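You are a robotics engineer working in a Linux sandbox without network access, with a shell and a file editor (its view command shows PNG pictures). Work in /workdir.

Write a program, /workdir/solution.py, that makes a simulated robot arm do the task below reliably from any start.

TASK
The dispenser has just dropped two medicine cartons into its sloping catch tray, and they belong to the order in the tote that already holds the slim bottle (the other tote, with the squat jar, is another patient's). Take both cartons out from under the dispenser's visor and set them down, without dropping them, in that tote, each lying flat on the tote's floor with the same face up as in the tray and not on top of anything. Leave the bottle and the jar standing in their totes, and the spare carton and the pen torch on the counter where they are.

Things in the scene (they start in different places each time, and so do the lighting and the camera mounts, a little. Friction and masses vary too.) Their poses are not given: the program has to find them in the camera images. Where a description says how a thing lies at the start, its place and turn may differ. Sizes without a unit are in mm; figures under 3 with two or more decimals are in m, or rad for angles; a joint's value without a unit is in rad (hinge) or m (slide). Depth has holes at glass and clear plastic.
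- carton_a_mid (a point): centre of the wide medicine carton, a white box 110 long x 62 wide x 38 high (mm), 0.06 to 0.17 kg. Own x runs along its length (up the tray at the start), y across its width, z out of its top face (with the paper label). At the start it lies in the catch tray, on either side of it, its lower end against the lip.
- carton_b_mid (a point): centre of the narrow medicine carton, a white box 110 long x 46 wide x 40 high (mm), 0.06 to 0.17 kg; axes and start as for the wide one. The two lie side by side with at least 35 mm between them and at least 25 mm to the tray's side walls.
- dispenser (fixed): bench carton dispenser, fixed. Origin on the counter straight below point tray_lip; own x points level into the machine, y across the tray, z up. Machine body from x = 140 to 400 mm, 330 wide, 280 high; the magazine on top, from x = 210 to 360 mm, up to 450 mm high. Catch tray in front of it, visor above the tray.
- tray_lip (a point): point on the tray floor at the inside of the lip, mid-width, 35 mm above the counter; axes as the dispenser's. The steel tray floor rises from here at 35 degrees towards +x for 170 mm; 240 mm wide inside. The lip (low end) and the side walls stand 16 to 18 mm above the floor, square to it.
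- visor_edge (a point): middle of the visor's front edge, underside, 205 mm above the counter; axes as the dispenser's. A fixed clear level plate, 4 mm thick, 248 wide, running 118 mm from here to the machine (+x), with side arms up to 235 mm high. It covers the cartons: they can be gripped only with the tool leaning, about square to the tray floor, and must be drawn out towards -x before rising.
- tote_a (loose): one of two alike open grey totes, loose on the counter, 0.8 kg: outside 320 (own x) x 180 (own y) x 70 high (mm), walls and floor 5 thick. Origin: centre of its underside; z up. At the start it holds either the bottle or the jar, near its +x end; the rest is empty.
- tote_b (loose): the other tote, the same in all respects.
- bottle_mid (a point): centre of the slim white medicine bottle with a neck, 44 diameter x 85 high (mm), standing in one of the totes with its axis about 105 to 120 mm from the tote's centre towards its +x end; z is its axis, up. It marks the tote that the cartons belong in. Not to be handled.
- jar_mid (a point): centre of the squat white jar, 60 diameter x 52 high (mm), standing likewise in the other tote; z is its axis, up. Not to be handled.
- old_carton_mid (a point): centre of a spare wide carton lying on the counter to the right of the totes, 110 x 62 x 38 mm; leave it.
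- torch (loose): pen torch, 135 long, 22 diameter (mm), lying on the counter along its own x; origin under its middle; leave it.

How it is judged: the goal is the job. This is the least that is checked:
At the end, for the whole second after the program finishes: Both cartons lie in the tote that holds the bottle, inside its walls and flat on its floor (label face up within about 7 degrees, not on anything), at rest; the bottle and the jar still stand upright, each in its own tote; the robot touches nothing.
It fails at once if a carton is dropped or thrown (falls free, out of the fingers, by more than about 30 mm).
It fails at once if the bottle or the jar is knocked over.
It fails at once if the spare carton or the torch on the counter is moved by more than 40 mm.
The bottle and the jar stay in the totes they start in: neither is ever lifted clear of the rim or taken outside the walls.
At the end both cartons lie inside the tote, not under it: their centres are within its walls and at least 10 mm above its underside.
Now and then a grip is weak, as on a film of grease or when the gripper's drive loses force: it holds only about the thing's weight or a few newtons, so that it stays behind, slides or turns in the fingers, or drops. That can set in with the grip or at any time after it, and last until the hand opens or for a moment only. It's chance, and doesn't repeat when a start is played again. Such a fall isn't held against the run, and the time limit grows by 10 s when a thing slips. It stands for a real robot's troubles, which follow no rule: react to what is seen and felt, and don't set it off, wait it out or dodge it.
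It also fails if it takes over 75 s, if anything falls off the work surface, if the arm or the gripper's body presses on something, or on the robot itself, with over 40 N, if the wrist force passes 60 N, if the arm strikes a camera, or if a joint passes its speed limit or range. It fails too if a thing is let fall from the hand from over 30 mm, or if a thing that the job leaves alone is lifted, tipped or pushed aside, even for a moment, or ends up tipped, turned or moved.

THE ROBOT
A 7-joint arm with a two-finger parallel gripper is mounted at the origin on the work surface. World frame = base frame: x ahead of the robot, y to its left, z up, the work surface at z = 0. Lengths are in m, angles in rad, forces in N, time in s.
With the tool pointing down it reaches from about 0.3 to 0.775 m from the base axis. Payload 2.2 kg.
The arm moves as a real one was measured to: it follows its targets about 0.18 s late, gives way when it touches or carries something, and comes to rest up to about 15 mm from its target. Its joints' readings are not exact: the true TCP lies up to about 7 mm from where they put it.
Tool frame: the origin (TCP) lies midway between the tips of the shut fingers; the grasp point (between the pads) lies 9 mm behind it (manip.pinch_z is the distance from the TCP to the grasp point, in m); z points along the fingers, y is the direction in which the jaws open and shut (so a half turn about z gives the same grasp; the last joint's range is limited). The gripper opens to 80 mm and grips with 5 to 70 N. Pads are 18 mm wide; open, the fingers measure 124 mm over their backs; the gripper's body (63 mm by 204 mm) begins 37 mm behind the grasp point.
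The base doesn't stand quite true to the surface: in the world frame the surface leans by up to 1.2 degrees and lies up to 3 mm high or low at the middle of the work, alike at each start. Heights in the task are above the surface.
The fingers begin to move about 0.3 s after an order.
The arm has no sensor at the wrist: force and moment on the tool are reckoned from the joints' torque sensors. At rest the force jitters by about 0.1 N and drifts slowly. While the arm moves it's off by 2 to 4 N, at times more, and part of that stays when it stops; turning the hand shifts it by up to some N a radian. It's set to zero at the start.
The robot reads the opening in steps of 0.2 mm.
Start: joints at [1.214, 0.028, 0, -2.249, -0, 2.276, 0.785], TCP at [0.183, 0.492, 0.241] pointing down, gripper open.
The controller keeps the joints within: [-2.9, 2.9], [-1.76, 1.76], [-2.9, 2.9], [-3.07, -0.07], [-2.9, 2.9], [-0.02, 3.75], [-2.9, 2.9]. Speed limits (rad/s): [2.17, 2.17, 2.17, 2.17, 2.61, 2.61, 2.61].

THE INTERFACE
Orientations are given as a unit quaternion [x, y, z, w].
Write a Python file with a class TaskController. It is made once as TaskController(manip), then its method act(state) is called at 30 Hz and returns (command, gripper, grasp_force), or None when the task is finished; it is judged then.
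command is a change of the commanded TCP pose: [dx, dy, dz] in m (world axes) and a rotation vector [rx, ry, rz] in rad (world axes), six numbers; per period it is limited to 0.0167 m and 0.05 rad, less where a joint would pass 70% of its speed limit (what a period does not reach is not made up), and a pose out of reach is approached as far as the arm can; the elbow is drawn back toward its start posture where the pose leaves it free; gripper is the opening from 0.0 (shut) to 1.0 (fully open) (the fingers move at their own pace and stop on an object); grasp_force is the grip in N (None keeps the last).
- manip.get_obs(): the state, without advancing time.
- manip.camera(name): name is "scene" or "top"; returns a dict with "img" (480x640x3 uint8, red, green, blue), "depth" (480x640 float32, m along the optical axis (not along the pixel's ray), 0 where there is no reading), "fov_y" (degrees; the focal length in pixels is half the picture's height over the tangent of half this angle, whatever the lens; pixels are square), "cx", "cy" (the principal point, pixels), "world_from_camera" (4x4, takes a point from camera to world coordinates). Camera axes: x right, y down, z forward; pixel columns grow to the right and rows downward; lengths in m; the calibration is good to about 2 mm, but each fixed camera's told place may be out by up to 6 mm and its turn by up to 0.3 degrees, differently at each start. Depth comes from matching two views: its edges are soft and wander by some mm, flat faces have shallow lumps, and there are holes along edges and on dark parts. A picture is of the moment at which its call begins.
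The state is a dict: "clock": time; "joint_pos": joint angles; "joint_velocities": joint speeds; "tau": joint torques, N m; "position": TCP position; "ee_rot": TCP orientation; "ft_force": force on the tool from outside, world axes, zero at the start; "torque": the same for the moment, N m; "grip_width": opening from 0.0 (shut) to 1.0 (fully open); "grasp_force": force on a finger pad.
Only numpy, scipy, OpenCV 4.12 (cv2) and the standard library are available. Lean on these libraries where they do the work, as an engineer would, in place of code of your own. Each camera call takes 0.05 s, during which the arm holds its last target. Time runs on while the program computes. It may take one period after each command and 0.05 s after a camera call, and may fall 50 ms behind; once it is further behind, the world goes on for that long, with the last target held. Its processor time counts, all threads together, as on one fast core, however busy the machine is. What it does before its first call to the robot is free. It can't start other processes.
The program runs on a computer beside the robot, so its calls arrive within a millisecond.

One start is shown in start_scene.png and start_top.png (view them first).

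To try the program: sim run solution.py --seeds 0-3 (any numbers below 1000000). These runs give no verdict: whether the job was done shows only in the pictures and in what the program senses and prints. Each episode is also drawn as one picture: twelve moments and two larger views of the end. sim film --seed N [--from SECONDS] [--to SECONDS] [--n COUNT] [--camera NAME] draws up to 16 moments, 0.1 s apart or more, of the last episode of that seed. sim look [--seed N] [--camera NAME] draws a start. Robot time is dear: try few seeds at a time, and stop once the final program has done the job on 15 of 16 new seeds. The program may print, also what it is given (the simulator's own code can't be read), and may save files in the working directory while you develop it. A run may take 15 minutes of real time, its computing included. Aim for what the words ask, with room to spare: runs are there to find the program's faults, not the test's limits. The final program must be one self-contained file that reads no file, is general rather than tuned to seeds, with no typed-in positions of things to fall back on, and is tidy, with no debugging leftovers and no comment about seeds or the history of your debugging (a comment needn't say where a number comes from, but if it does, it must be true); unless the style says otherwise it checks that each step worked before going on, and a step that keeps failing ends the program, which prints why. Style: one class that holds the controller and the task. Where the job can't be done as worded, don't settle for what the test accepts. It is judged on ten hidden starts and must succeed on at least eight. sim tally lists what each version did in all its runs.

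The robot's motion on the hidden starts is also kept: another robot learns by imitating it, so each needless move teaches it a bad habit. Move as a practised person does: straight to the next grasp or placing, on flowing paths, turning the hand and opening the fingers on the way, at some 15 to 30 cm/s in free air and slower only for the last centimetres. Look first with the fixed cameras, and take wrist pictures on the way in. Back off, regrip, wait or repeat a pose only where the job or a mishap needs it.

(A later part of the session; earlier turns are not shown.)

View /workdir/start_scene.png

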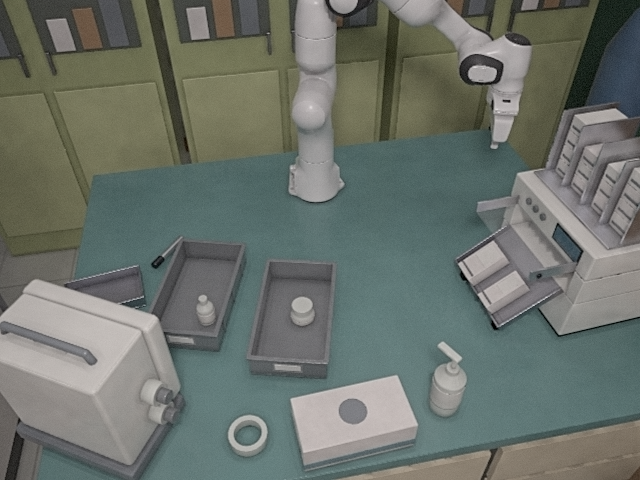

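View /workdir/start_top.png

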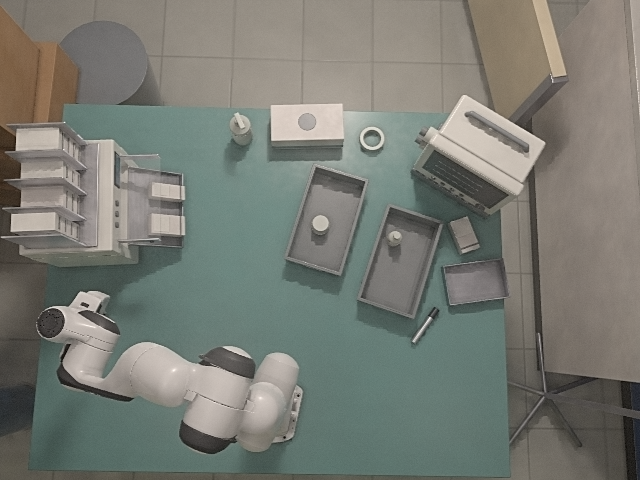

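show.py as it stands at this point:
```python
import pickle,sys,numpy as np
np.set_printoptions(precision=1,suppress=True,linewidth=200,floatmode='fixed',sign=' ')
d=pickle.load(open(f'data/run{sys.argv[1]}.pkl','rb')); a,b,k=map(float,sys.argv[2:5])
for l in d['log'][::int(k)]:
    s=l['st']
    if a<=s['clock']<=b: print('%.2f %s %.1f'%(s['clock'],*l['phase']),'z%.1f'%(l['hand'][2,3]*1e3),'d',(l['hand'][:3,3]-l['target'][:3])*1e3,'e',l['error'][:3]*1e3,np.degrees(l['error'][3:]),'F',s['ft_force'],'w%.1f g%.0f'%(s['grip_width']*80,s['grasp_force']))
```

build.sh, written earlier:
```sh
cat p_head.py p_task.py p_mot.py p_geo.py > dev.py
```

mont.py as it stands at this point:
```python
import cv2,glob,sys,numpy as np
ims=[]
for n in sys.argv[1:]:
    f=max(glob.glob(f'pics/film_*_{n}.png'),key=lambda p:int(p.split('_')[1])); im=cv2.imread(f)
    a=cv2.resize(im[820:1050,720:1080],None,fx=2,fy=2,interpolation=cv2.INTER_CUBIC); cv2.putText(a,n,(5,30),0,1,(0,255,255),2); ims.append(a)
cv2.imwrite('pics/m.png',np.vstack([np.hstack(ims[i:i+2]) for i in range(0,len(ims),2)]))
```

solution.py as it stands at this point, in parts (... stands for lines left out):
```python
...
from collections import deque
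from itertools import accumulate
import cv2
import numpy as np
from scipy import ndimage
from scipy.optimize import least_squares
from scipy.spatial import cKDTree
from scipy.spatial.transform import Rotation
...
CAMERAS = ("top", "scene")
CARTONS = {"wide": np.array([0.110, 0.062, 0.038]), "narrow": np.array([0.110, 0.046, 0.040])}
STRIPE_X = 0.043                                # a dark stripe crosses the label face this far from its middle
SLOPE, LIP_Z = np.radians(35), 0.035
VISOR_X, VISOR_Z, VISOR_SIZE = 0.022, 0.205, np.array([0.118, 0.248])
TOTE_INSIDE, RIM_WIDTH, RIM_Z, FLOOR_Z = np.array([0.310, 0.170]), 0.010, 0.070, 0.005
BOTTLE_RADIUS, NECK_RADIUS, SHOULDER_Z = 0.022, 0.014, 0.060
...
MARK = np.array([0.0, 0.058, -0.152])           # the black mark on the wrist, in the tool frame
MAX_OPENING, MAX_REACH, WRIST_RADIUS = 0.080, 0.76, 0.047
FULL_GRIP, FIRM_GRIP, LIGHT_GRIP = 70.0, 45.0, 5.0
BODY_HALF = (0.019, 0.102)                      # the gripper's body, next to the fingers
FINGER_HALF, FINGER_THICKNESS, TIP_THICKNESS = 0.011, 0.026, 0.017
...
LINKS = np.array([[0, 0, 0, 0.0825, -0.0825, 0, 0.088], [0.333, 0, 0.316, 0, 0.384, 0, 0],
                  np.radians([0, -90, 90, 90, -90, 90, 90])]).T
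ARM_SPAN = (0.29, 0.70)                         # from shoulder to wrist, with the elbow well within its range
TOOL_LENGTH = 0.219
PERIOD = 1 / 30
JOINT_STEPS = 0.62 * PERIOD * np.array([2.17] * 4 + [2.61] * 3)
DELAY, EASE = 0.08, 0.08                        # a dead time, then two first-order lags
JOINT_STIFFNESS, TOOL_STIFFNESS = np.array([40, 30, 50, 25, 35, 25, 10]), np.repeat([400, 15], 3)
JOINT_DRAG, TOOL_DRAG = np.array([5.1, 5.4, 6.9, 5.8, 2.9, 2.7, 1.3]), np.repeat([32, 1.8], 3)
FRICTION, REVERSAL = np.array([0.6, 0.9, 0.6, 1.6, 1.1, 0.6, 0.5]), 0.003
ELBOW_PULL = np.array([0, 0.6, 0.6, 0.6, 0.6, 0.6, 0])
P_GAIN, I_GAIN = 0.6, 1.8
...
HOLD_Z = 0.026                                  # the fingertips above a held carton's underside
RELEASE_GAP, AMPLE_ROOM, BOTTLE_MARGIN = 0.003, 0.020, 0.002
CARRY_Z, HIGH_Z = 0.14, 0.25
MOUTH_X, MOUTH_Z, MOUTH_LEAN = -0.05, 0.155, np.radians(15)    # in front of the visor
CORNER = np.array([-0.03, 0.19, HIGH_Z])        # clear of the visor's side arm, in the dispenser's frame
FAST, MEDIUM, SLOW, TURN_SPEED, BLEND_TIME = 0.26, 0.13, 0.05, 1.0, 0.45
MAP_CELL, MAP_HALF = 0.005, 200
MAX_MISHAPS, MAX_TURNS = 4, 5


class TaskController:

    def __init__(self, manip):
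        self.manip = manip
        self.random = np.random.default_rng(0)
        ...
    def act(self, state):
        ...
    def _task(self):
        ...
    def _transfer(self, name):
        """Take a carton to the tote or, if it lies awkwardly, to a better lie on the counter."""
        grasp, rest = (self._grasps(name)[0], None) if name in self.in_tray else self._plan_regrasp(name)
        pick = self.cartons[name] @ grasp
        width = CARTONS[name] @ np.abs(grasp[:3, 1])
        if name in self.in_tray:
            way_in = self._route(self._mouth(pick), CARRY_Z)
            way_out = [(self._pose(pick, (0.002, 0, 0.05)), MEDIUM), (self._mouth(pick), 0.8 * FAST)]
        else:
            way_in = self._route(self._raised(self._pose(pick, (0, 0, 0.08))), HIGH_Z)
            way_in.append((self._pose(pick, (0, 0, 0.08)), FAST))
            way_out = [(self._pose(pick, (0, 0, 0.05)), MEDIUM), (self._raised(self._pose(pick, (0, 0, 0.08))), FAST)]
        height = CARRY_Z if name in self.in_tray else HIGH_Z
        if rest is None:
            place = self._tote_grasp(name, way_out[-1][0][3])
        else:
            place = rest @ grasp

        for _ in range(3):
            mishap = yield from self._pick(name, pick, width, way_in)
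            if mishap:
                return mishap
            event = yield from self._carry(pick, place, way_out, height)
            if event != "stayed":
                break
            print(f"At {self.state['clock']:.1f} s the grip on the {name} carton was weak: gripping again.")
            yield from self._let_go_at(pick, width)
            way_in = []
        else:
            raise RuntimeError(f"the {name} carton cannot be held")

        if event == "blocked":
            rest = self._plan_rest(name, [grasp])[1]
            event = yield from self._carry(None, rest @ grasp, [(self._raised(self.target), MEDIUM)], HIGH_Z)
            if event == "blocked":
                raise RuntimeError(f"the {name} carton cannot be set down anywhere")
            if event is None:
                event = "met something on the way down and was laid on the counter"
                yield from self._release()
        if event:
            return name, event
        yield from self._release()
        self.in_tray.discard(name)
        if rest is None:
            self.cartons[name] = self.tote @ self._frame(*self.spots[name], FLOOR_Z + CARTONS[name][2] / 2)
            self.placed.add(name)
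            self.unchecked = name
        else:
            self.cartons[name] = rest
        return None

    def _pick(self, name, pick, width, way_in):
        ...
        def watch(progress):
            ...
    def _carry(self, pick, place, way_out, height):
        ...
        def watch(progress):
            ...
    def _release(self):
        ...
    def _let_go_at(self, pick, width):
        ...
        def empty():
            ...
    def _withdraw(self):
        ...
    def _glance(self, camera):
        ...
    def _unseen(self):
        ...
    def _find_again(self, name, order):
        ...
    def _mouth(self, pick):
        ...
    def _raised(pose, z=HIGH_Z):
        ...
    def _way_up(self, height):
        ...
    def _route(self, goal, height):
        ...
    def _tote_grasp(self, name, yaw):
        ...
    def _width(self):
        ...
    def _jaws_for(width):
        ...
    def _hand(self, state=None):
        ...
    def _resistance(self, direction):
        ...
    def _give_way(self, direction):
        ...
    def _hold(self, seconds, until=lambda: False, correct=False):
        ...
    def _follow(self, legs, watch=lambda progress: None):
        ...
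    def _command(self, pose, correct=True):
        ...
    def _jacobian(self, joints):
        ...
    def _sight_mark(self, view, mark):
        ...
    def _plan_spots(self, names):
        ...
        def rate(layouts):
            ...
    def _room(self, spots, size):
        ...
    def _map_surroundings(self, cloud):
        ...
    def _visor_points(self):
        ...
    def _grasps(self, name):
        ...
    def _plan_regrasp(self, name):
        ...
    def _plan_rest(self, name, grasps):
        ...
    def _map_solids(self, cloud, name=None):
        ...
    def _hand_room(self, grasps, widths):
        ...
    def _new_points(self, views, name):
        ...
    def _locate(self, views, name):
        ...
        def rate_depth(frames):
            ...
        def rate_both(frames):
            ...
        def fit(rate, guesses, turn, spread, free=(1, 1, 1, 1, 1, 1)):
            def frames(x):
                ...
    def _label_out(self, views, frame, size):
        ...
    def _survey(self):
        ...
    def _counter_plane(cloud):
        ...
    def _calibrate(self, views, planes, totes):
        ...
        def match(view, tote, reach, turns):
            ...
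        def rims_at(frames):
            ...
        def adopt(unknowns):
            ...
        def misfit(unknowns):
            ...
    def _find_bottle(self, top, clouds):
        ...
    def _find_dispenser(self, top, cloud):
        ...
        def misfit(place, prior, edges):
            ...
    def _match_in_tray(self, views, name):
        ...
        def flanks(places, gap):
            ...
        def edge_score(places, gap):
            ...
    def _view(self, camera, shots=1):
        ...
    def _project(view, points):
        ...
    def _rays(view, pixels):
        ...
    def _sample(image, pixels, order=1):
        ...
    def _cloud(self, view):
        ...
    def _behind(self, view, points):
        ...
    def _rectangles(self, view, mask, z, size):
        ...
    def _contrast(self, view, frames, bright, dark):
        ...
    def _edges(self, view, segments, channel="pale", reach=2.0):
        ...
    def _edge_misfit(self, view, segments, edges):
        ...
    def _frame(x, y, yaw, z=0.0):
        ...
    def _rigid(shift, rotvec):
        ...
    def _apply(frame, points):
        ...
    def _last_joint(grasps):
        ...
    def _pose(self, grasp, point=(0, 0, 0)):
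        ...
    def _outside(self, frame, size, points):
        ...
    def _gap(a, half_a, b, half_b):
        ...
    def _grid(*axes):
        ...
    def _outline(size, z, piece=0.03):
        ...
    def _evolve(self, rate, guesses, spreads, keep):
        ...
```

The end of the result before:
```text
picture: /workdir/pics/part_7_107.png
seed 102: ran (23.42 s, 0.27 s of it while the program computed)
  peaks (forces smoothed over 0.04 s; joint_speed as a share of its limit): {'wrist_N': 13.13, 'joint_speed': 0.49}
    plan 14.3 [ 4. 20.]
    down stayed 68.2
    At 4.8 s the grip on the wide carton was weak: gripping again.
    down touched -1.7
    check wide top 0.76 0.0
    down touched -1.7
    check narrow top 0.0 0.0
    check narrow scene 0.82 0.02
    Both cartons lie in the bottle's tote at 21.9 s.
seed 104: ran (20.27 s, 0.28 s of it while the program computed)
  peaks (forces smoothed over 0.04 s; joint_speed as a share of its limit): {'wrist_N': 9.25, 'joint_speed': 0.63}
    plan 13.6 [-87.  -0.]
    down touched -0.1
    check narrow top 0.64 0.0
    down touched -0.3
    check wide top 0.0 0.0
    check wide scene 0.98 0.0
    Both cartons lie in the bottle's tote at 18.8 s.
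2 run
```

```bash
cd /workdir && python show.py 102 4.2 7.2 2
```

View /workdir/pics/part_7_107.png

```text
4.20 close 0.0 z88.1 d [ 0.3  0.1  0.1] e [-0.3 -0.5  0.4] [-0.1  0.2  0.0] F [-0.1  0.2  1.1] w80.0 g0
4.27 close 0.0 z88.2 d [ 0.4  0.8  0.2] e [-0.4 -1.0  0.0] [-0.1  0.3 -0.0] F [ 1.1  0.9  1.9] w80.0 g0
4.33 close 0.0 z88.5 d [ 0.5  1.3  0.5] e [-0.5 -1.4 -0.3] [-0.1  0.3 -0.2] F [ 1.5 -0.4  1.7] w76.6 g0
4.40 close 0.0 z88.6 d [ 0.5  1.4  0.6] e [-0.5 -1.4 -0.5] [-0.0  0.3 -0.1] F [ 1.9 -0.7  1.8] w70.8 g0
4.47 close 0.0 z88.6 d [ 0.7  1.3  0.6] e [-0.7 -1.3 -0.6] [-0.0  0.3 -0.1] F [ 1.8 -1.0  1.5] w64.5 g0
4.53 carry 0.0 z88.7 d [ 0.8  1.7  0.0] e [-0.8 -1.2 -0.7] [-0.0  0.3 -0.1] F [ 1.5 -1.3  2.2] w61.3 g45
4.60 carry 0.0 z88.7 d [ 0.8  2.8 -1.7] e [-0.9 -1.3 -0.7] [-0.1  0.3 -0.0] F [ 1.4 -0.9  1.0] w61.3 g45
4.67 carry 0.0 z88.8 d [ 0.9  4.5 -4.3] e [-1.0 -1.3 -0.6] [-0.1  0.2 -0.0] F [ 1.8 -0.8 -0.0] w61.3 g45
4.73 carry 0.0 z88.9 d [ 1.1  6.7 -7.9] e [-1.3 -1.4 -0.2] [-0.1  0.3  0.0] F [ 1.3 -0.5  1.5] w61.6 g8
4.80 back 0.0 z89.1 d [ 1.1  7.2 -9.9] e [-1.3 -1.4  0.8] [-0.0  0.2  0.0] F [ 1.7  0.0 -0.4] w61.6 g4
4.87 back 0.0 z90.3 d [ 0.9  4.7 -7.9] e [-1.0 -0.7  1.7] [ 0.1  0.2  0.1] F [ 1.8 -0.1 -0.5] w61.6 g4
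4.93 back 0.0 z92.6 d [ 0.9  1.4 -4.2] e [-0.9  0.1  2.0] [ 0.1  0.2  0.1] F [ 1.0  0.1  0.4] w61.6 g4
5.00 back 0.0 z95.2 d [ 0.9 -1.2 -0.2] e [-0.9  0.7  1.0] [ 0.0  0.2  0.1] F [ 1.3  0.7 -0.5] w61.6 g4
5.07 back 0.0 z97.4 d [ 1.0 -3.0  3.3] e [-0.9  1.3 -0.5] [-0.1  0.2  0.1] F [ 0.6  1.5 -1.5] w61.6 g4
5.13 back 0.0 z98.5 d [ 1.0 -4.1  5.7] e [-0.9  1.7 -1.7] [-0.2  0.2  0.1] F [ 0.6  0.8 -1.0] w62.6 g0
5.20 back 0.0 z98.5 d [ 0.6 -4.4  7.0] e [-0.5  1.5 -2.5] [-0.2  0.1  0.1] F [ 0.6  0.2 -1.5] w67.7 g0
5.27 back 0.0 z97.8 d [-0.3 -4.0  7.6] e [ 0.4  1.0 -2.9] [-0.2  0.1 -0.0] F [ 0.9  1.1 -1.1] w73.7 g0
5.33 back 0.0 z96.2 d [-1.3 -3.1  6.5] e [ 1.4  0.5 -2.4] [-0.1  0.1 -0.1] F [ 0.4 -0.5  0.4] w78.3 g0
5.40 back 0.0 z93.9 d [-1.8 -1.5  4.3] e [ 1.8 -0.3 -1.4] [ 0.0  0.1 -0.1] F [ 0.4  0.0  1.3] w79.5 g0
5.47 back 0.0 z91.6 d [-1.7 -0.3  2.0] e [ 1.8 -0.8 -0.2] [ 0.1  0.0 -0.1] F [ 0.5  0.3 -0.1] w80.0 g0
5.53 back 0.0 z89.7 d [-1.4  0.3  0.0] e [ 1.4 -1.0  1.0] [ 0.1 -0.1 -0.1] F [ 1.1  0.2  0.9] w80.0 g0
5.60 back 0.0 z88.3 d [-0.8  0.4 -1.3] e [ 0.9 -0.8  1.8] [ 0.1 -0.1  0.0] F [-0.3 -0.7  1.4] w80.0 g0
5.67 in -1.0 z87.7 d [-0.2  0.2 -1.7] e [ 0.3 -0.5  2.2] [ 0.1 -0.2  0.1] F [-0.1 -0.5  2.0] w80.0 g0
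5.73 in -1.0 z87.6 d [ 0.3 -0.1 -1.6] e [-0.2 -0.3  2.1] [-0.0 -0.2  0.2] F [ 0.9 -0.5  2.4] w80.0 g0
5.80 in -1.0 z87.8 d [ 0.5 -0.2 -1.1] e [-0.4 -0.3  1.8] [-0.1 -0.2  0.2] F [ 0.4  0.3  1.8] w80.0 g0
5.87 in -1.0 z87.9 d [ 0.5 -0.3 -0.8] e [-0.4 -0.3  1.6] [-0.0 -0.1  0.1] F [ 0.1  0.6  2.2] w80.0 g0
5.93 in -1.0 z88.0 d [ 0.4 -0.1 -0.5] e [-0.4 -0.5  1.3] [ 0.0 -0.0 -0.1] F [-0.4 -0.9  1.0] w80.0 g0
6.00 in -1.0 z88.2 d [ 0.3  0.1 -0.1] e [-0.3 -0.7  0.9] [ 0.0  0.0 -0.1] F [-1.3 -0.7  0.5] w76.6 g0
6.07 in -1.0 z88.4 d [ 0.3  0.4  0.3] e [-0.2 -1.0  0.6] [ 0.0  0.1 -0.1] F [-1.2 -0.2  0.2] w70.8 g0
6.13 close 0.0 z88.5 d [ 0.3  0.6  0.5] e [-0.3 -1.1  0.2] [-0.0  0.1 -0.1] F [-0.3 -0.0 -0.5] w64.5 g0
6.20 carry 0.0 z88.6 d [ 0.4  1.0 -0.1] e [-0.4 -0.9 -0.1] [-0.0  0.1 -0.1] F [ 0.1  0.3 -1.4] w61.3 g45
6.27 carry 0.0 z88.6 d [ 0.4  2.1 -1.7] e [-0.4 -0.8 -0.3] [-0.0  0.1 -0.1] F [ 0.1  0.3 -1.3] w61.3 g45
6.33 carry 0.0 z88.7 d [ 0.4  3.9 -4.4] e [-0.5 -0.8 -0.4] [-0.0  0.1 -0.1] F [ 0.3  0.5 -1.7] w61.3 g45
6.40 carry 0.0 z88.8 d [ 0.4  6.2 -8.1] e [-0.6 -1.0 -0.0] [-0.0  0.1 -0.1] F [ 0.2  0.8 -1.4] w61.3 g45
6.47 carry 0.0 z89.1 d [  0.3   9.0 -12.6] e [-0.6 -1.5  0.9] [-0.0  0.0 -0.0] F [ 0.4  1.6 -1.7] w61.3 g45
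6.53 carry 0.0 z90.5 d [ -0.2  11.8 -17.0] e [-0.2 -1.8  1.5] [ 0.0  0.1 -0.0] F [-0.5  0.9 -0.7] w61.3 g45
6.60 carry 0.0 z93.3 d [ -0.7  14.9 -20.8] e [ 0.2 -1.8  1.7] [ 0.0  0.0 -0.1] F [-0.4  0.9 -2.0] w61.3 g45
6.67 carry 0.2 z97.5 d [ -0.8  18.1 -23.2] e [ 0.3 -1.4  1.4] [ 0.0  0.0 -0.1] F [ 0.8  3.0 -3.5] w61.3 g45
6.73 carry 0.4 z103.0 d [ -0.6  21.1 -23.9] e [-0.1 -0.8  0.9] [-0.0  0.0 -0.1] F [-0.0  0.6 -2.0] w61.3 g45
6.80 carry 0.5 z109.1 d [ -0.0  23.4 -23.8] e [-0.8  0.2  0.5] [ 0.1  0.0 -0.0] F [ 1.4  1.9 -3.0] w61.3 g45
6.87 carry 0.7 z115.0 d [  0.6  25.2 -23.3] e [-1.5  1.8  0.5] [ 0.2  0.1  0.0] F [ 0.4  0.8 -2.5] w61.3 g45
6.93 carry 0.9 z121.0 d [  0.8  27.6 -21.9] e [-1.7  2.6  0.7] [ 0.2  0.1  0.1] F [ 1.8 -0.2 -1.1] w61.3 g45
7.00 carry 1.0 z127.0 d [  0.5  32.0 -19.5] e [-1.3  2.4  0.6] [ 0.2  0.2  0.1] F [-1.2  1.4 -2.7] w61.3 g45
7.07 carry 1.2 z132.9 d [  0.2  37.6 -16.4] e [-0.8  1.5  0.3] [ 0.0  0.2  0.1] F [ 1.0  1.2 -2.2] w61.3 g45
7.13 carry 1.4 z138.4 d [  0.1  43.6 -13.0] e [-0.3  0.4 -0.2] [-0.1  0.2  0.2] F [ 1.7  2.1 -0.6] w61.3 g45
7.20 carry 1.6 z143.2 d [ 0.1 49.4 -9.5] e [ 0.1 -0.7 -0.9] [-0.3  0.2  0.2] F [ 0.9  0.3 -0.9] w61.3 g45
```

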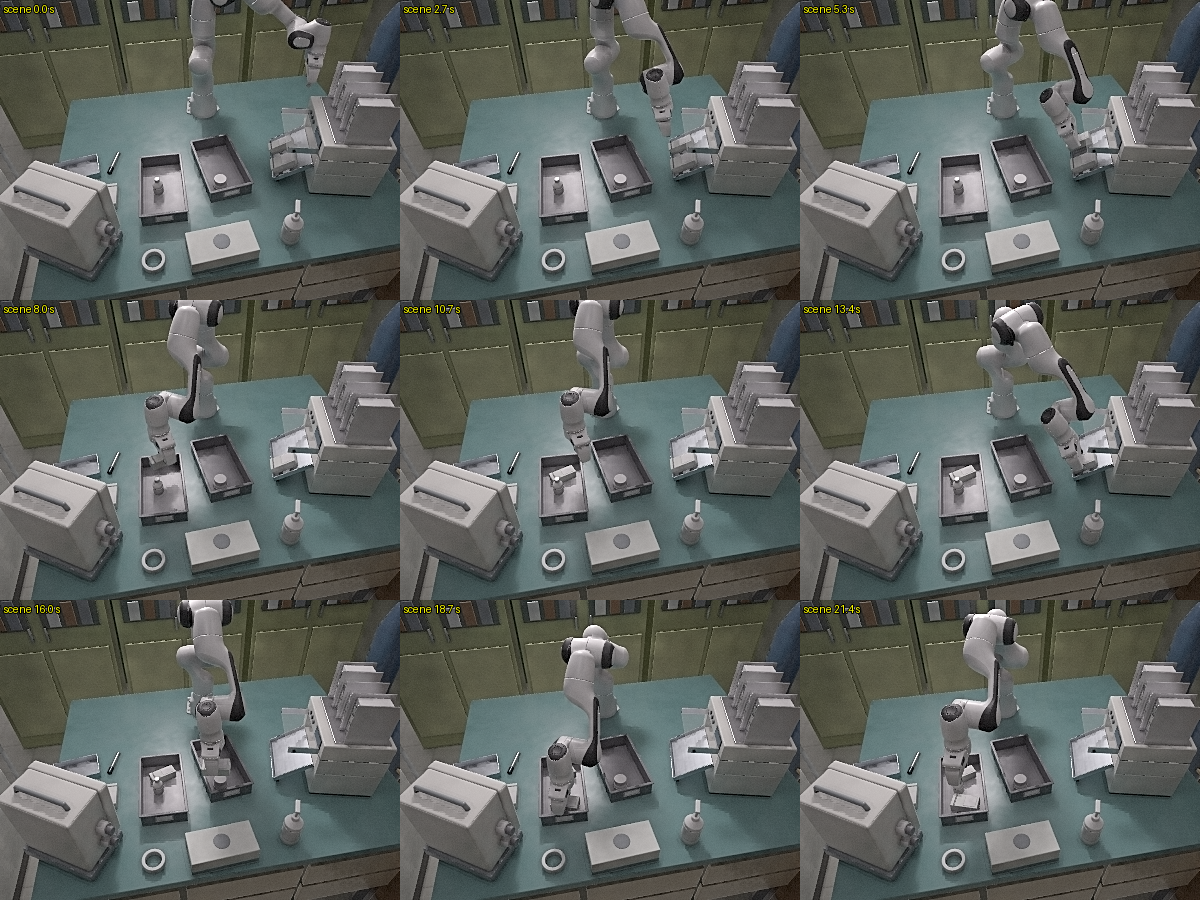

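```bash
cd /workdir && python - <<'E'
s=open('src.py').read()
def rep(a,b):
    global s
    assert s.count(a)==1,a
    s=s.replace(a,b)
rep("        for _ in range(3):\n            mishap","        for _ in range(MAX_GRIPS):\n            mishap")
rep("MAX_MISHAPS, MAX_TURNS = 4, 5\n","MAX_GRIPS, MAX_MISHAPS, MAX_TURNS = 6, 4, 5\n")
open('src.py','w').write(s)
E
sh build.sh; md5sum solution.py; sim run solution.py --seeds 200-203 | grep -v -e drawn -e printed;  sim run solution.py --seeds 204-207 | grep -v -e drawn -e printed; python mont.py 200 201 202 203 204 205 206 207
```

View /workdir/pics/m.png

```text
627026dd1148f9fc6547e960bb70945b  solution.py
seed 200: ran (22.22 s, 0.32 s of it while the program computed)
  peaks (forces smoothed over 0.04 s; joint_speed as a share of its limit): {'wrist_N': 12.01, 'joint_speed': 0.63}
    Both cartons lie in the bottle's tote at 20.8 s.
seed 201: ran (19.88 s, 0.27 s of it while the program computed)
  peaks (forces smoothed over 0.04 s; joint_speed as a share of its limit): {'wrist_N': 8.35, 'joint_speed': 0.66}
    Both cartons lie in the bottle's tote at 18.5 s.
seed 202: ran (21.76 s, 0.24 s of it while the program computed)
  peaks (forces smoothed over 0.04 s; joint_speed as a share of its limit): {'wrist_N': 14.39, 'joint_speed': 0.69}
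    Both cartons lie in the bottle's tote at 20.4 s.
seed 203: ran (19.37 s, 0.32 s of it while the program computed)
  peaks (forces smoothed over 0.04 s; joint_speed as a share of its limit): {'wrist_N': 9.33, 'joint_speed': 0.52}
    Both cartons lie in the bottle's tote at 18.0 s.
4 run
seed 204: ran (21.37 s, 0.25 s of it while the program computed)
  peaks (forces smoothed over 0.04 s; joint_speed as a share of its limit): {'wrist_N': 11.85, 'joint_speed': 0.45}
    Both cartons lie in the bottle's tote at 20.0 s.
seed 205: ran (21.99 s, 0.24 s of it while the program computed)
  peaks (forces smoothed over 0.04 s; joint_speed as a share of its limit): {'wrist_N': 11.29, 'joint_speed': 0.47}
    Both cartons lie in the bottle's tote at 20.6 s.
seed 206: ran (21.95 s, 0.87 s of it while the program computed)
  peaks (forces smoothed over 0.04 s; joint_speed as a share of its limit): {'wrist_N': 8.63, 'joint_speed': 0.6}
    At 17.0 s the narrow carton is not seen lying flat in the tote.
    Both cartons lie in the bottle's tote at 20.6 s.
seed 207: ran (22.84 s, 0.24 s of it while the program computed)
  peaks (forces smoothed over 0.04 s; joint_speed as a share of its limit): {'wrist_N': 8.81, 'joint_speed': 0.59}
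    Both cartons lie in the bottle's tote at 21.4 s.
4 run
```

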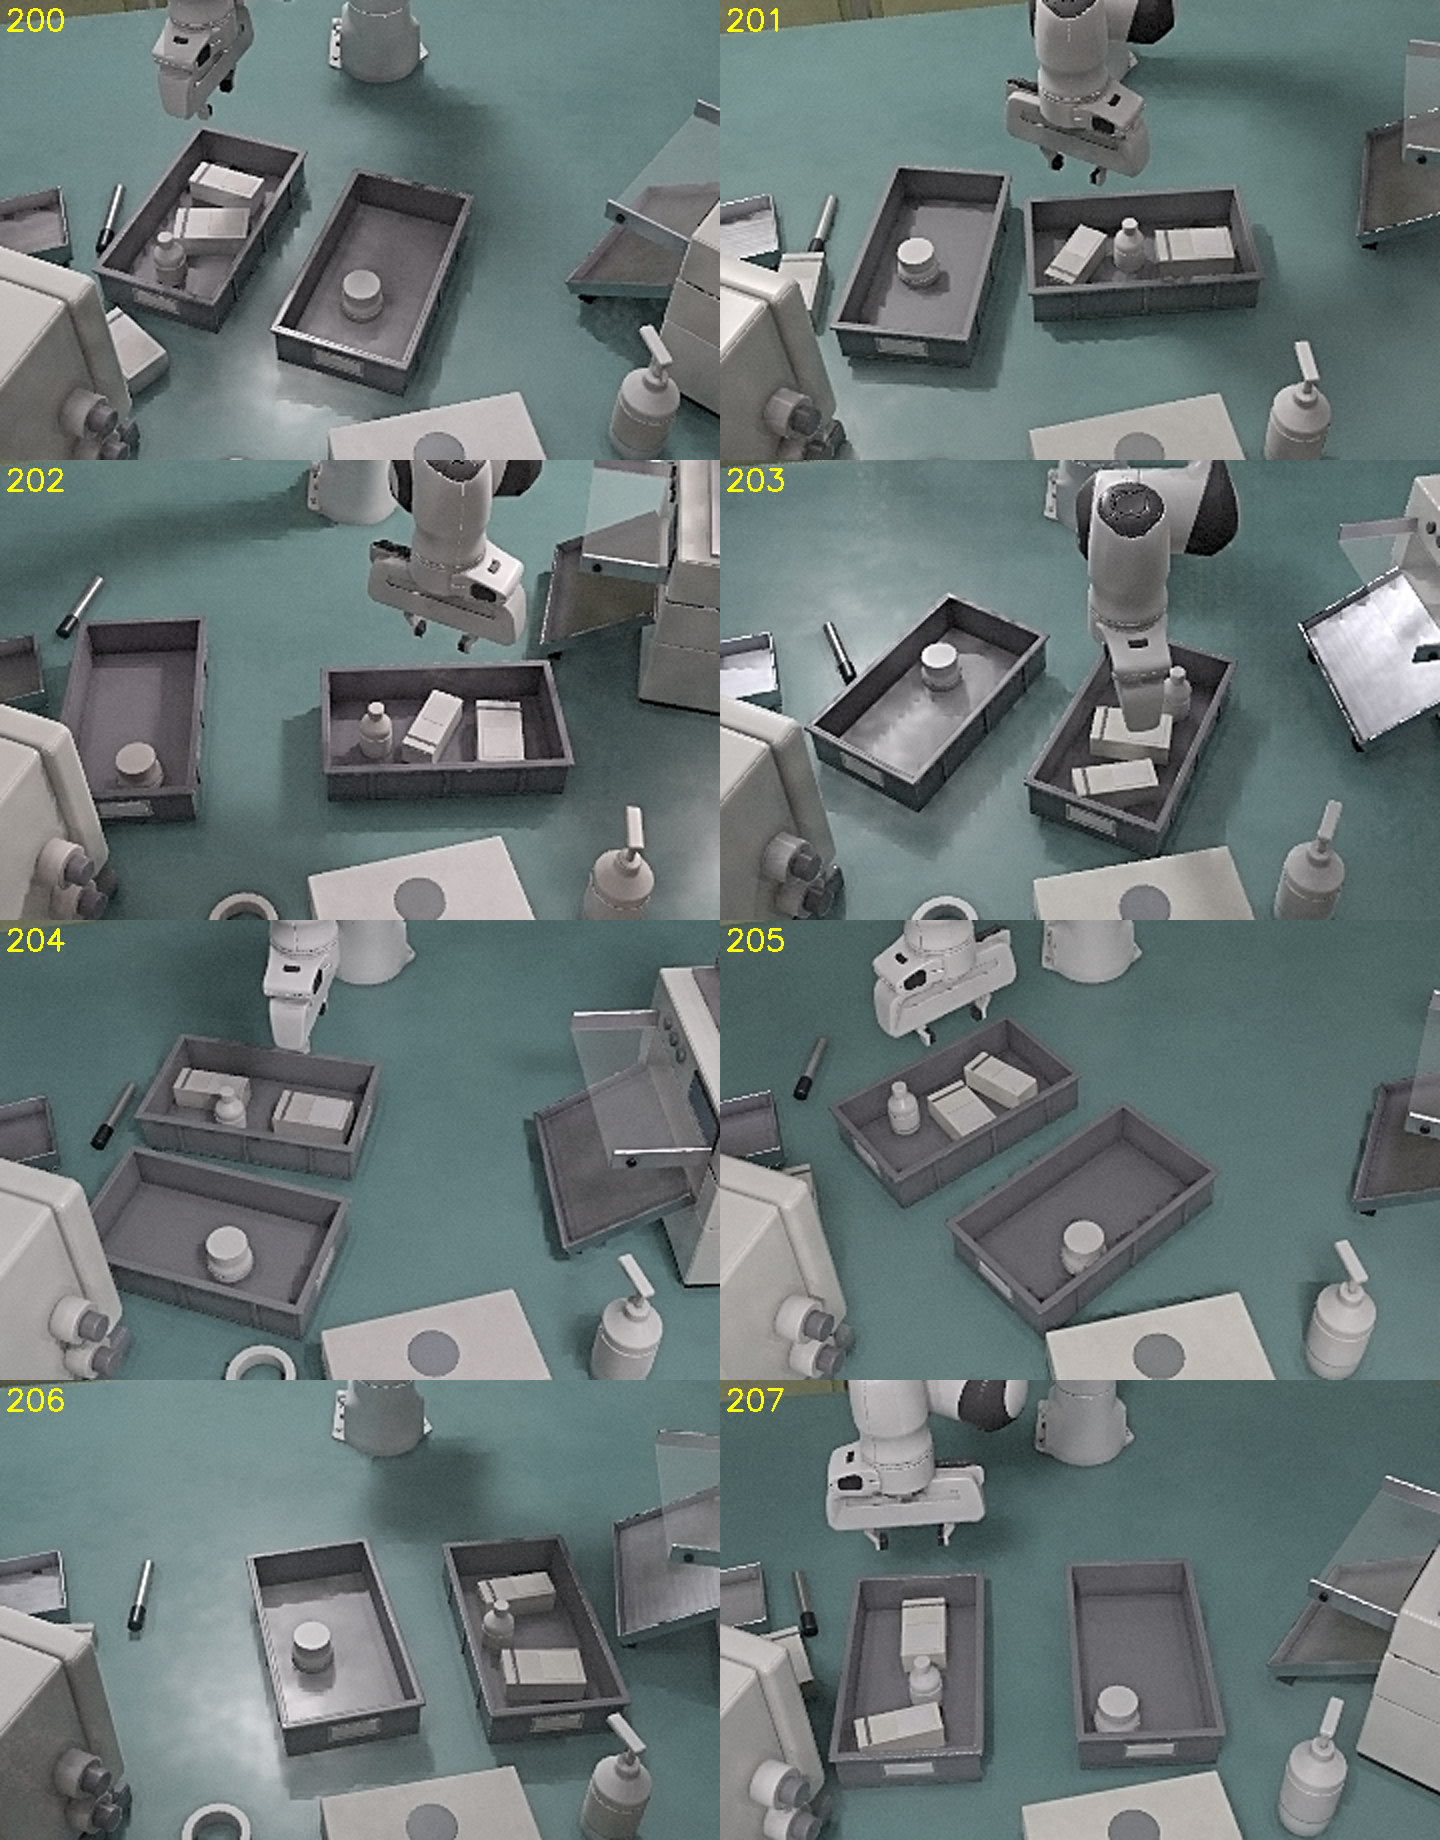

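```bash
cd /workdir && sim run solution.py --seeds 208-211 | grep -v -e drawn -e printed;  sim run solution.py --seeds 212-215 | grep -v -e drawn -e printed; python mont.py 208 209 210 211 212 213 214 215
```

View /workdir/pics/m.png

```text
seed 208: ran (21.5 s, 0.32 s of it while the program computed)
  peaks (forces smoothed over 0.04 s; joint_speed as a share of its limit): {'wrist_N': 14.48, 'joint_speed': 0.57}
    Both cartons lie in the bottle's tote at 20.1 s.
seed 209: ran (22.46 s, 0.26 s of it while the program computed)
  peaks (forces smoothed over 0.04 s; joint_speed as a share of its limit): {'wrist_N': 11.57, 'joint_speed': 0.69}
    Both cartons lie in the bottle's tote at 21.1 s.
seed 210: ran (23.99 s, 0.31 s of it while the program computed)
  peaks (forces smoothed over 0.04 s; joint_speed as a share of its limit): {'wrist_N': 8.17, 'joint_speed': 0.52}
    At 15.0 s the grip on the narrow carton was weak: gripping again.
    Both cartons lie in the bottle's tote at 22.6 s.
seed 211: ran (19.63 s, 0.35 s of it while the program computed)
  peaks (forces smoothed over 0.04 s; joint_speed as a share of its limit): {'wrist_N': 12.15, 'joint_speed': 0.51}
    Both cartons lie in the bottle's tote at 18.2 s.
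4 run
seed 212: ran (21.98 s, 0.18 s of it while the program computed)
  peaks (forces smoothed over 0.04 s; joint_speed as a share of its limit): {'wrist_N': 8.6, 'joint_speed': 0.6}
    Both cartons lie in the bottle's tote at 20.6 s.
seed 213: ran (19.17 s, 0.24 s of it while the program computed)
  peaks (forces smoothed over 0.04 s; joint_speed as a share of its limit): {'wrist_N': 8.33, 'joint_speed': 0.48}
    Both cartons lie in the bottle's tote at 17.8 s.
seed 214: ran (22.56 s, 0.21 s of it while the program computed)
  peaks (forces smoothed over 0.04 s; joint_speed as a share of its limit): {'wrist_N': 17.23, 'joint_speed': 0.55}
    Both cartons lie in the bottle's tote at 21.2 s.
seed 215: ran (18.51 s, 0.29 s of it while the program computed)
  peaks (forces smoothed over 0.04 s; joint_speed as a share of its limit): {'wrist_N': 8.22, 'joint_speed': 0.48}
    Both cartons lie in the bottle's tote at 17.1 s.
4 run
```

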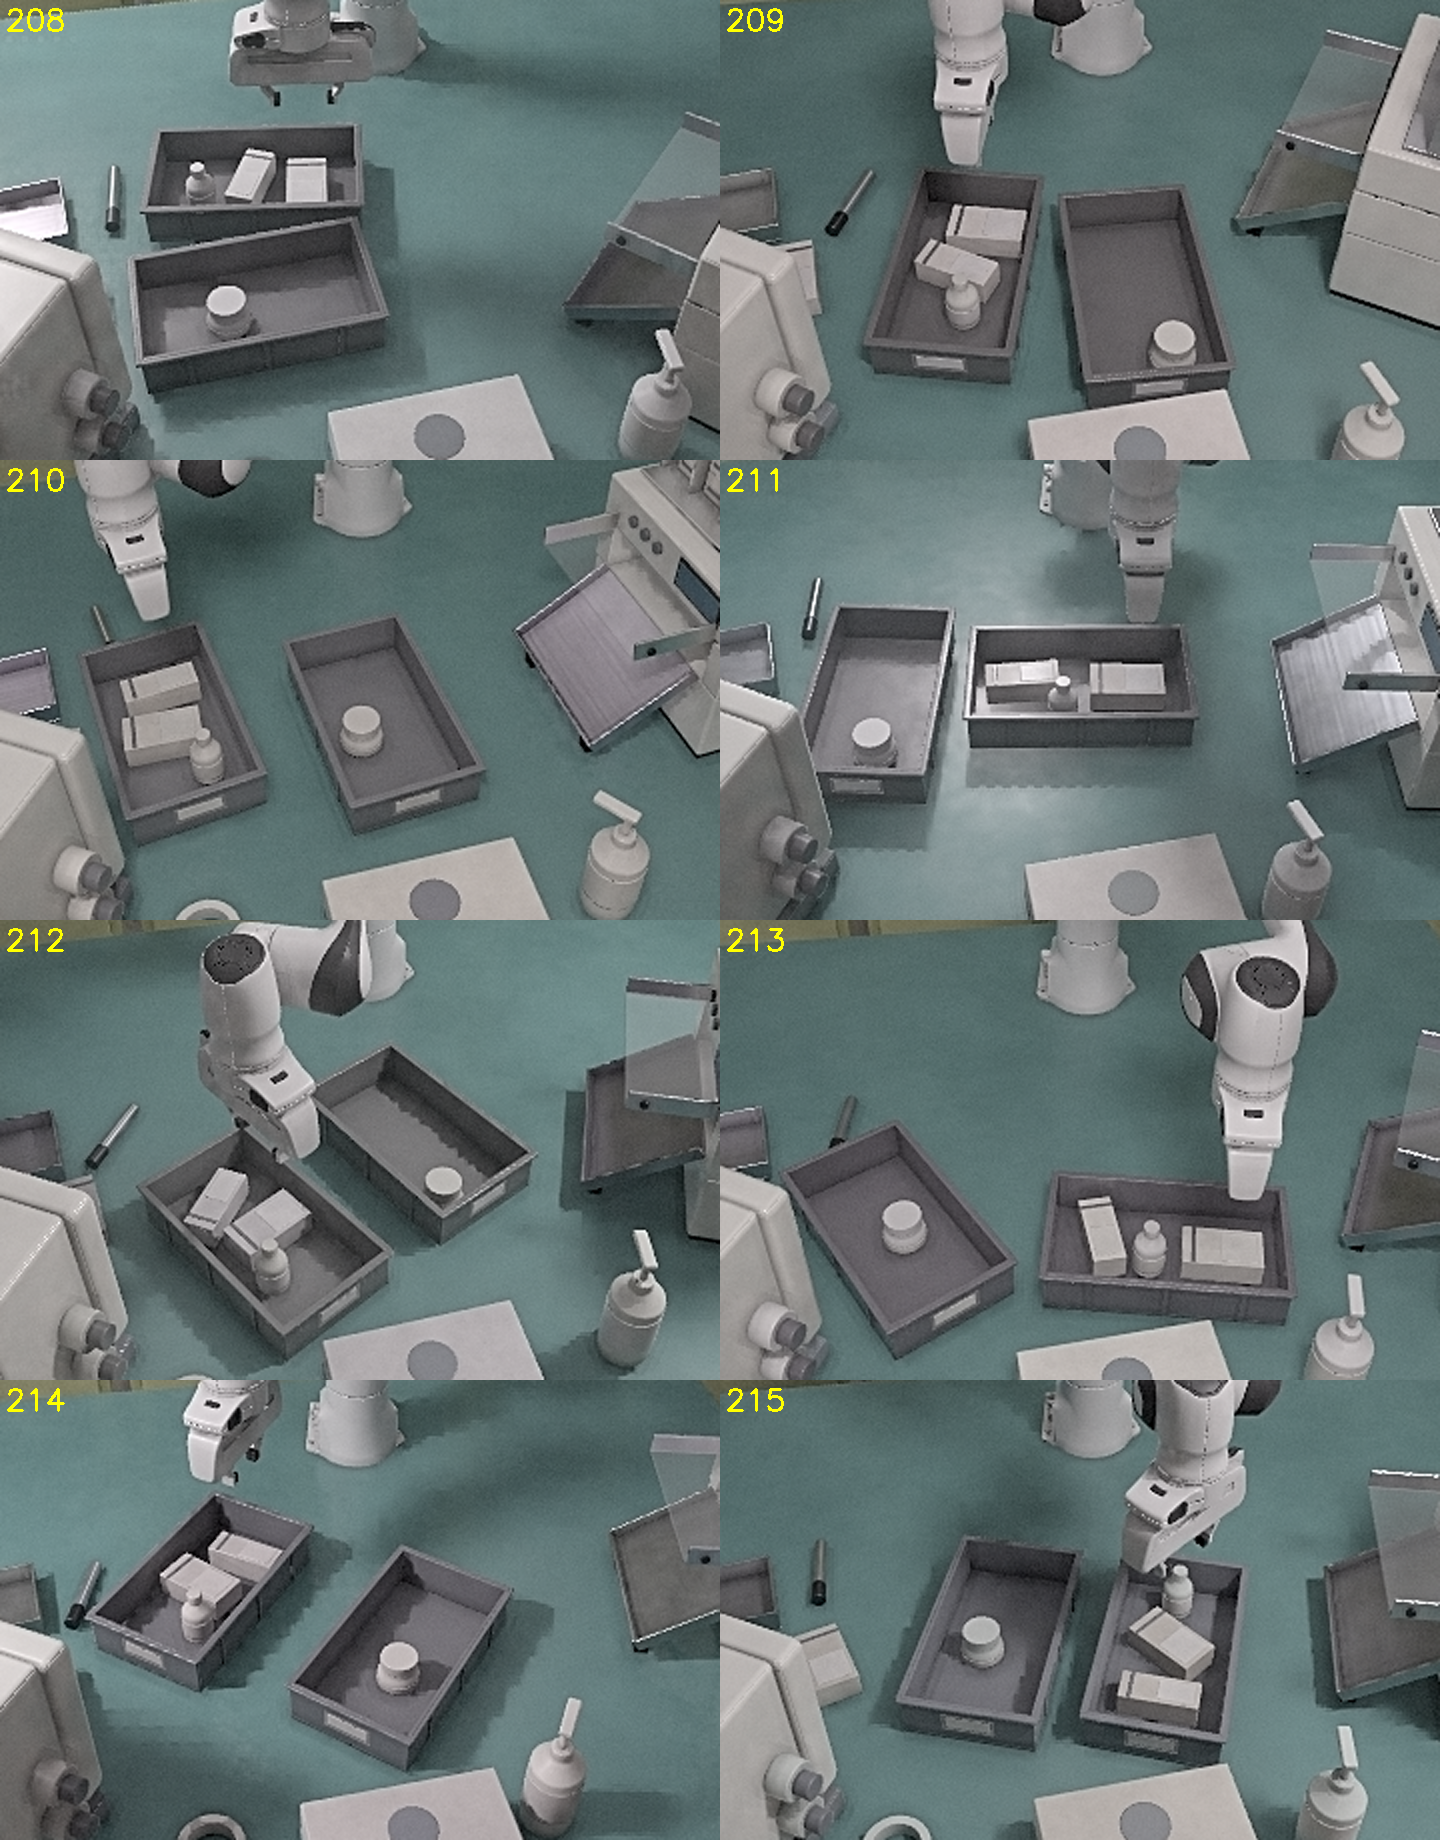

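```bash
cd /workdir && python - <<'E'
import cv2,glob,numpy as np
ims=[]
for n in range(200,216):
    f=max(glob.glob(f'pics/film_*_{n}.png'),key=lambda p:int(p.split('_')[1])); im=cv2.imread(f).astype(np.float32)
    a=im[:225,:300]; b=im[450:675,900:1200]
    d=(128+3*(b-a).mean(2)).clip(0,255).astype(np.uint8)[70:190,50:230]
    d=cv2.resize(d,None,fx=2.3,fy=2.3,interpolation=cv2.INTER_CUBIC); cv2.putText(d,str(n),(5,22),0,.7,0,2); ims.append(d)
cv2.imwrite('pics/m.png',np.vstack([np.hstack(ims[i:i+4]) for i in range(0,16,4)]))
E
sim tally | tail -8; md5sum solution.py; grep -c -i -e dbg -e seed -e "open(" solution.py
```

View /workdir/pics/m.png

```text
version 14, devlog.py: 1 runs, on seeds 40; peak wrist force 13 N, highest fall 50 mm, largest shift of a thing to be left alone 0 mm
version 15, devlog.py: 2 runs, on seeds 40,43; peak wrist force 12 N, highest fall 37 mm, largest shift of a thing to be left alone 0 mm
version 16, devlog.py: 1 runs, on seeds 51; peak wrist force 11 N, highest fall 0 mm, largest shift of a thing to be left alone 0 mm
version 17, devlog.py: 3 runs, on seeds 41,43,45; peak wrist force 14 N, highest fall 66 mm, largest shift of a thing to be left alone 0 mm
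version 18, devlog.py: 1 runs, on seeds 45; peak wrist force 13 N, highest fall 38 mm, largest shift of a thing to be left alone 0 mm
version 19, solution.py: 8 runs, on seeds 100-107; peak wrist force 13 N, highest fall 2 mm, largest shift of a thing to be left alone 0 mm
version 20, devlog.py: 2 runs, on seeds 102,104; peak wrist force 13 N, highest fall 0 mm, largest shift of a thing to be left alone 0 mm
version 21, solution.py as it stands: 16 runs, on seeds 200-215; peak wrist force 17 N, highest fall 1 mm, largest shift of a thing to be left alone 0 mm
627026dd1148f9fc6547e960bb70945b  solution.py
0
```

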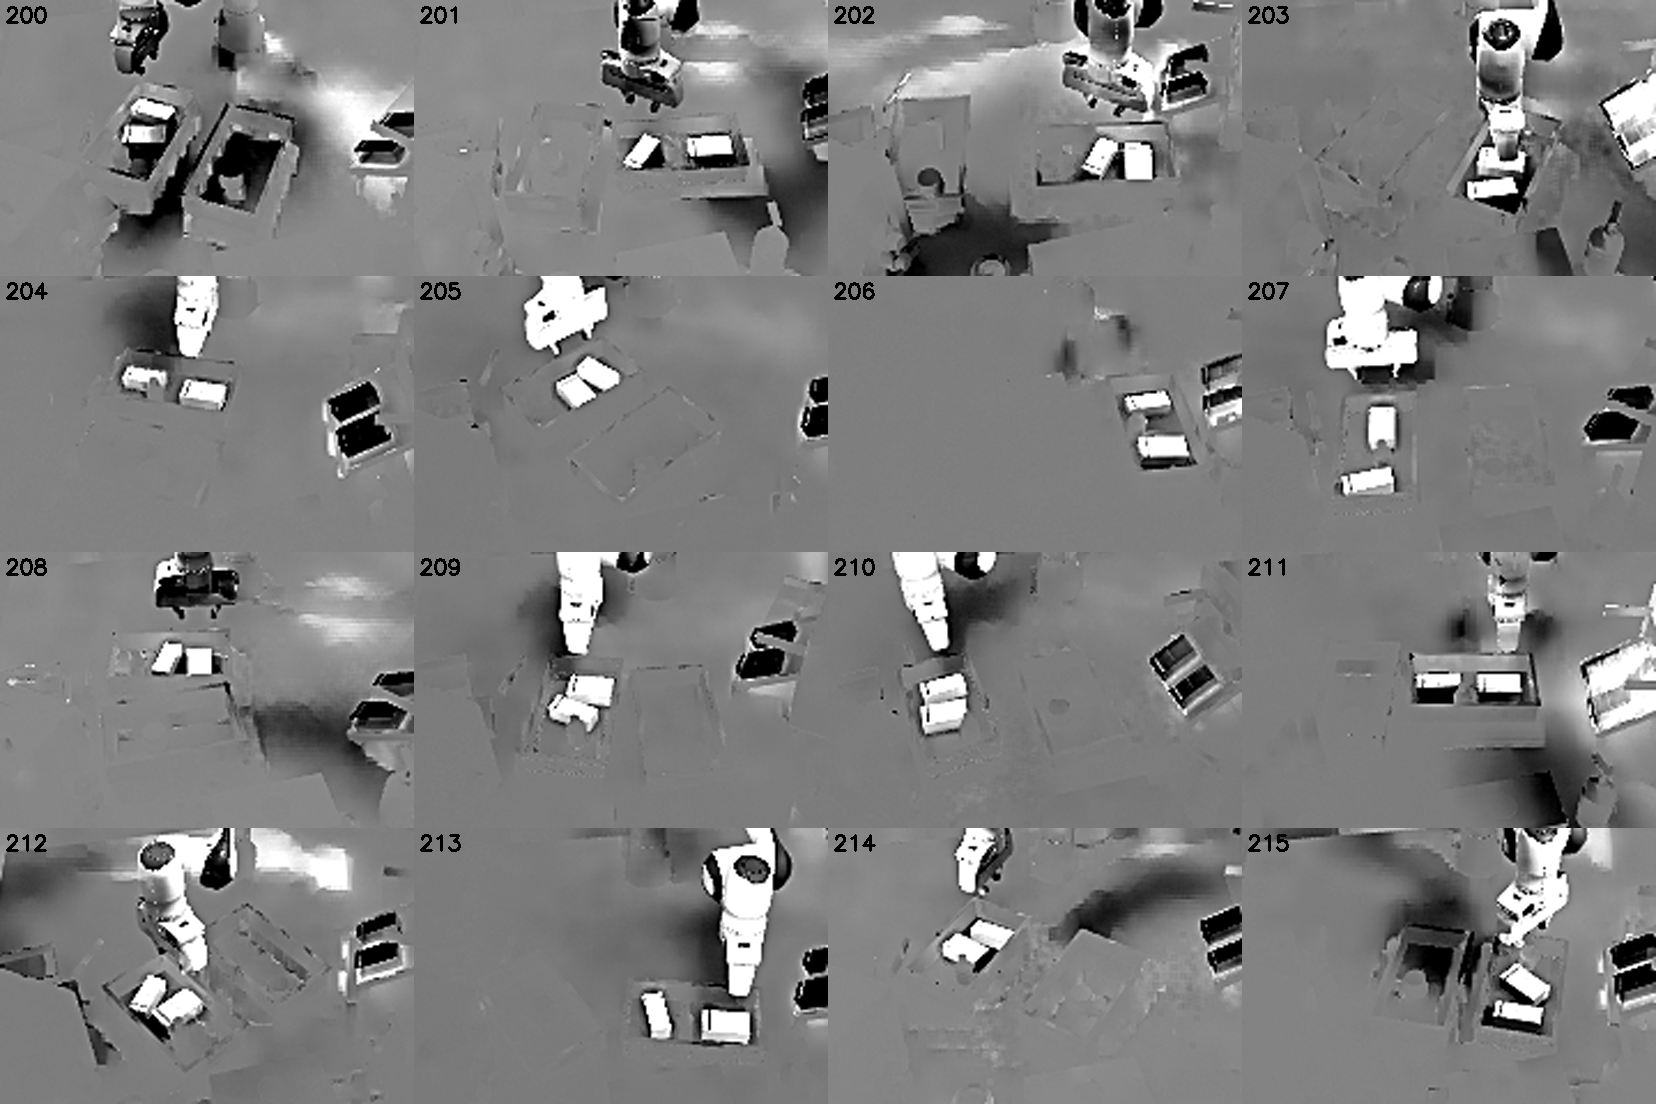

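```bash
cd /workdir && sim tally
```

```text
versions 1-9: 63 runs
version 10, devlog.py: 4 runs, on seeds 11-12,48-49; peak wrist force 12 N, highest fall 0 mm, largest shift of a thing to be left alone 0 mm
version 11, devlog.py: 1 runs, on seeds 50; peak wrist force 13 N, highest fall 0 mm, largest shift of a thing to be left alone 0 mm
version 12, devlog.py: 1 runs, on seeds 51; peak wrist force 35 N, highest fall 0 mm, largest shift of a thing to be left alone 0 mm
version 13, devlog.py: 2 runs, on seeds 40,43; peak wrist force 20 N, highest fall 42 mm, largest shift of a thing to be left alone 0 mm
version 14, devlog.py: 1 runs, on seeds 40; peak wrist force 13 N, highest fall 50 mm, largest shift of a thing to be left alone 0 mm
version 15, devlog.py: 2 runs, on seeds 40,43; peak wrist force 12 N, highest fall 37 mm, largest shift of a thing to be left alone 0 mm
version 16, devlog.py: 1 runs, on seeds 51; peak wrist force 11 N, highest fall 0 mm, largest shift of a thing to be left alone 0 mm
version 17, devlog.py: 3 runs, on seeds 41,43,45; peak wrist force 14 N, highest fall 66 mm, largest shift of a thing to be left alone 0 mm
version 18, devlog.py: 1 runs, on seeds 45; peak wrist force 13 N, highest fall 38 mm, largest shift of a thing to be left alone 0 mm
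version 19, solution.py: 8 runs, on seeds 100-107; peak wrist force 13 N, highest fall 2 mm, largest shift of a thing to be left alone 0 mm
version 20, devlog.py: 2 runs, on seeds 102,104; peak wrist force 13 N, highest fall 0 mm, largest shift of a thing to be left alone 0 mm
version 21, solution.py as it stands: 16 runs, on seeds 200-215; peak wrist force 17 N, highest fall 1 mm, largest shift of a thing to be left alone 0 mm
```

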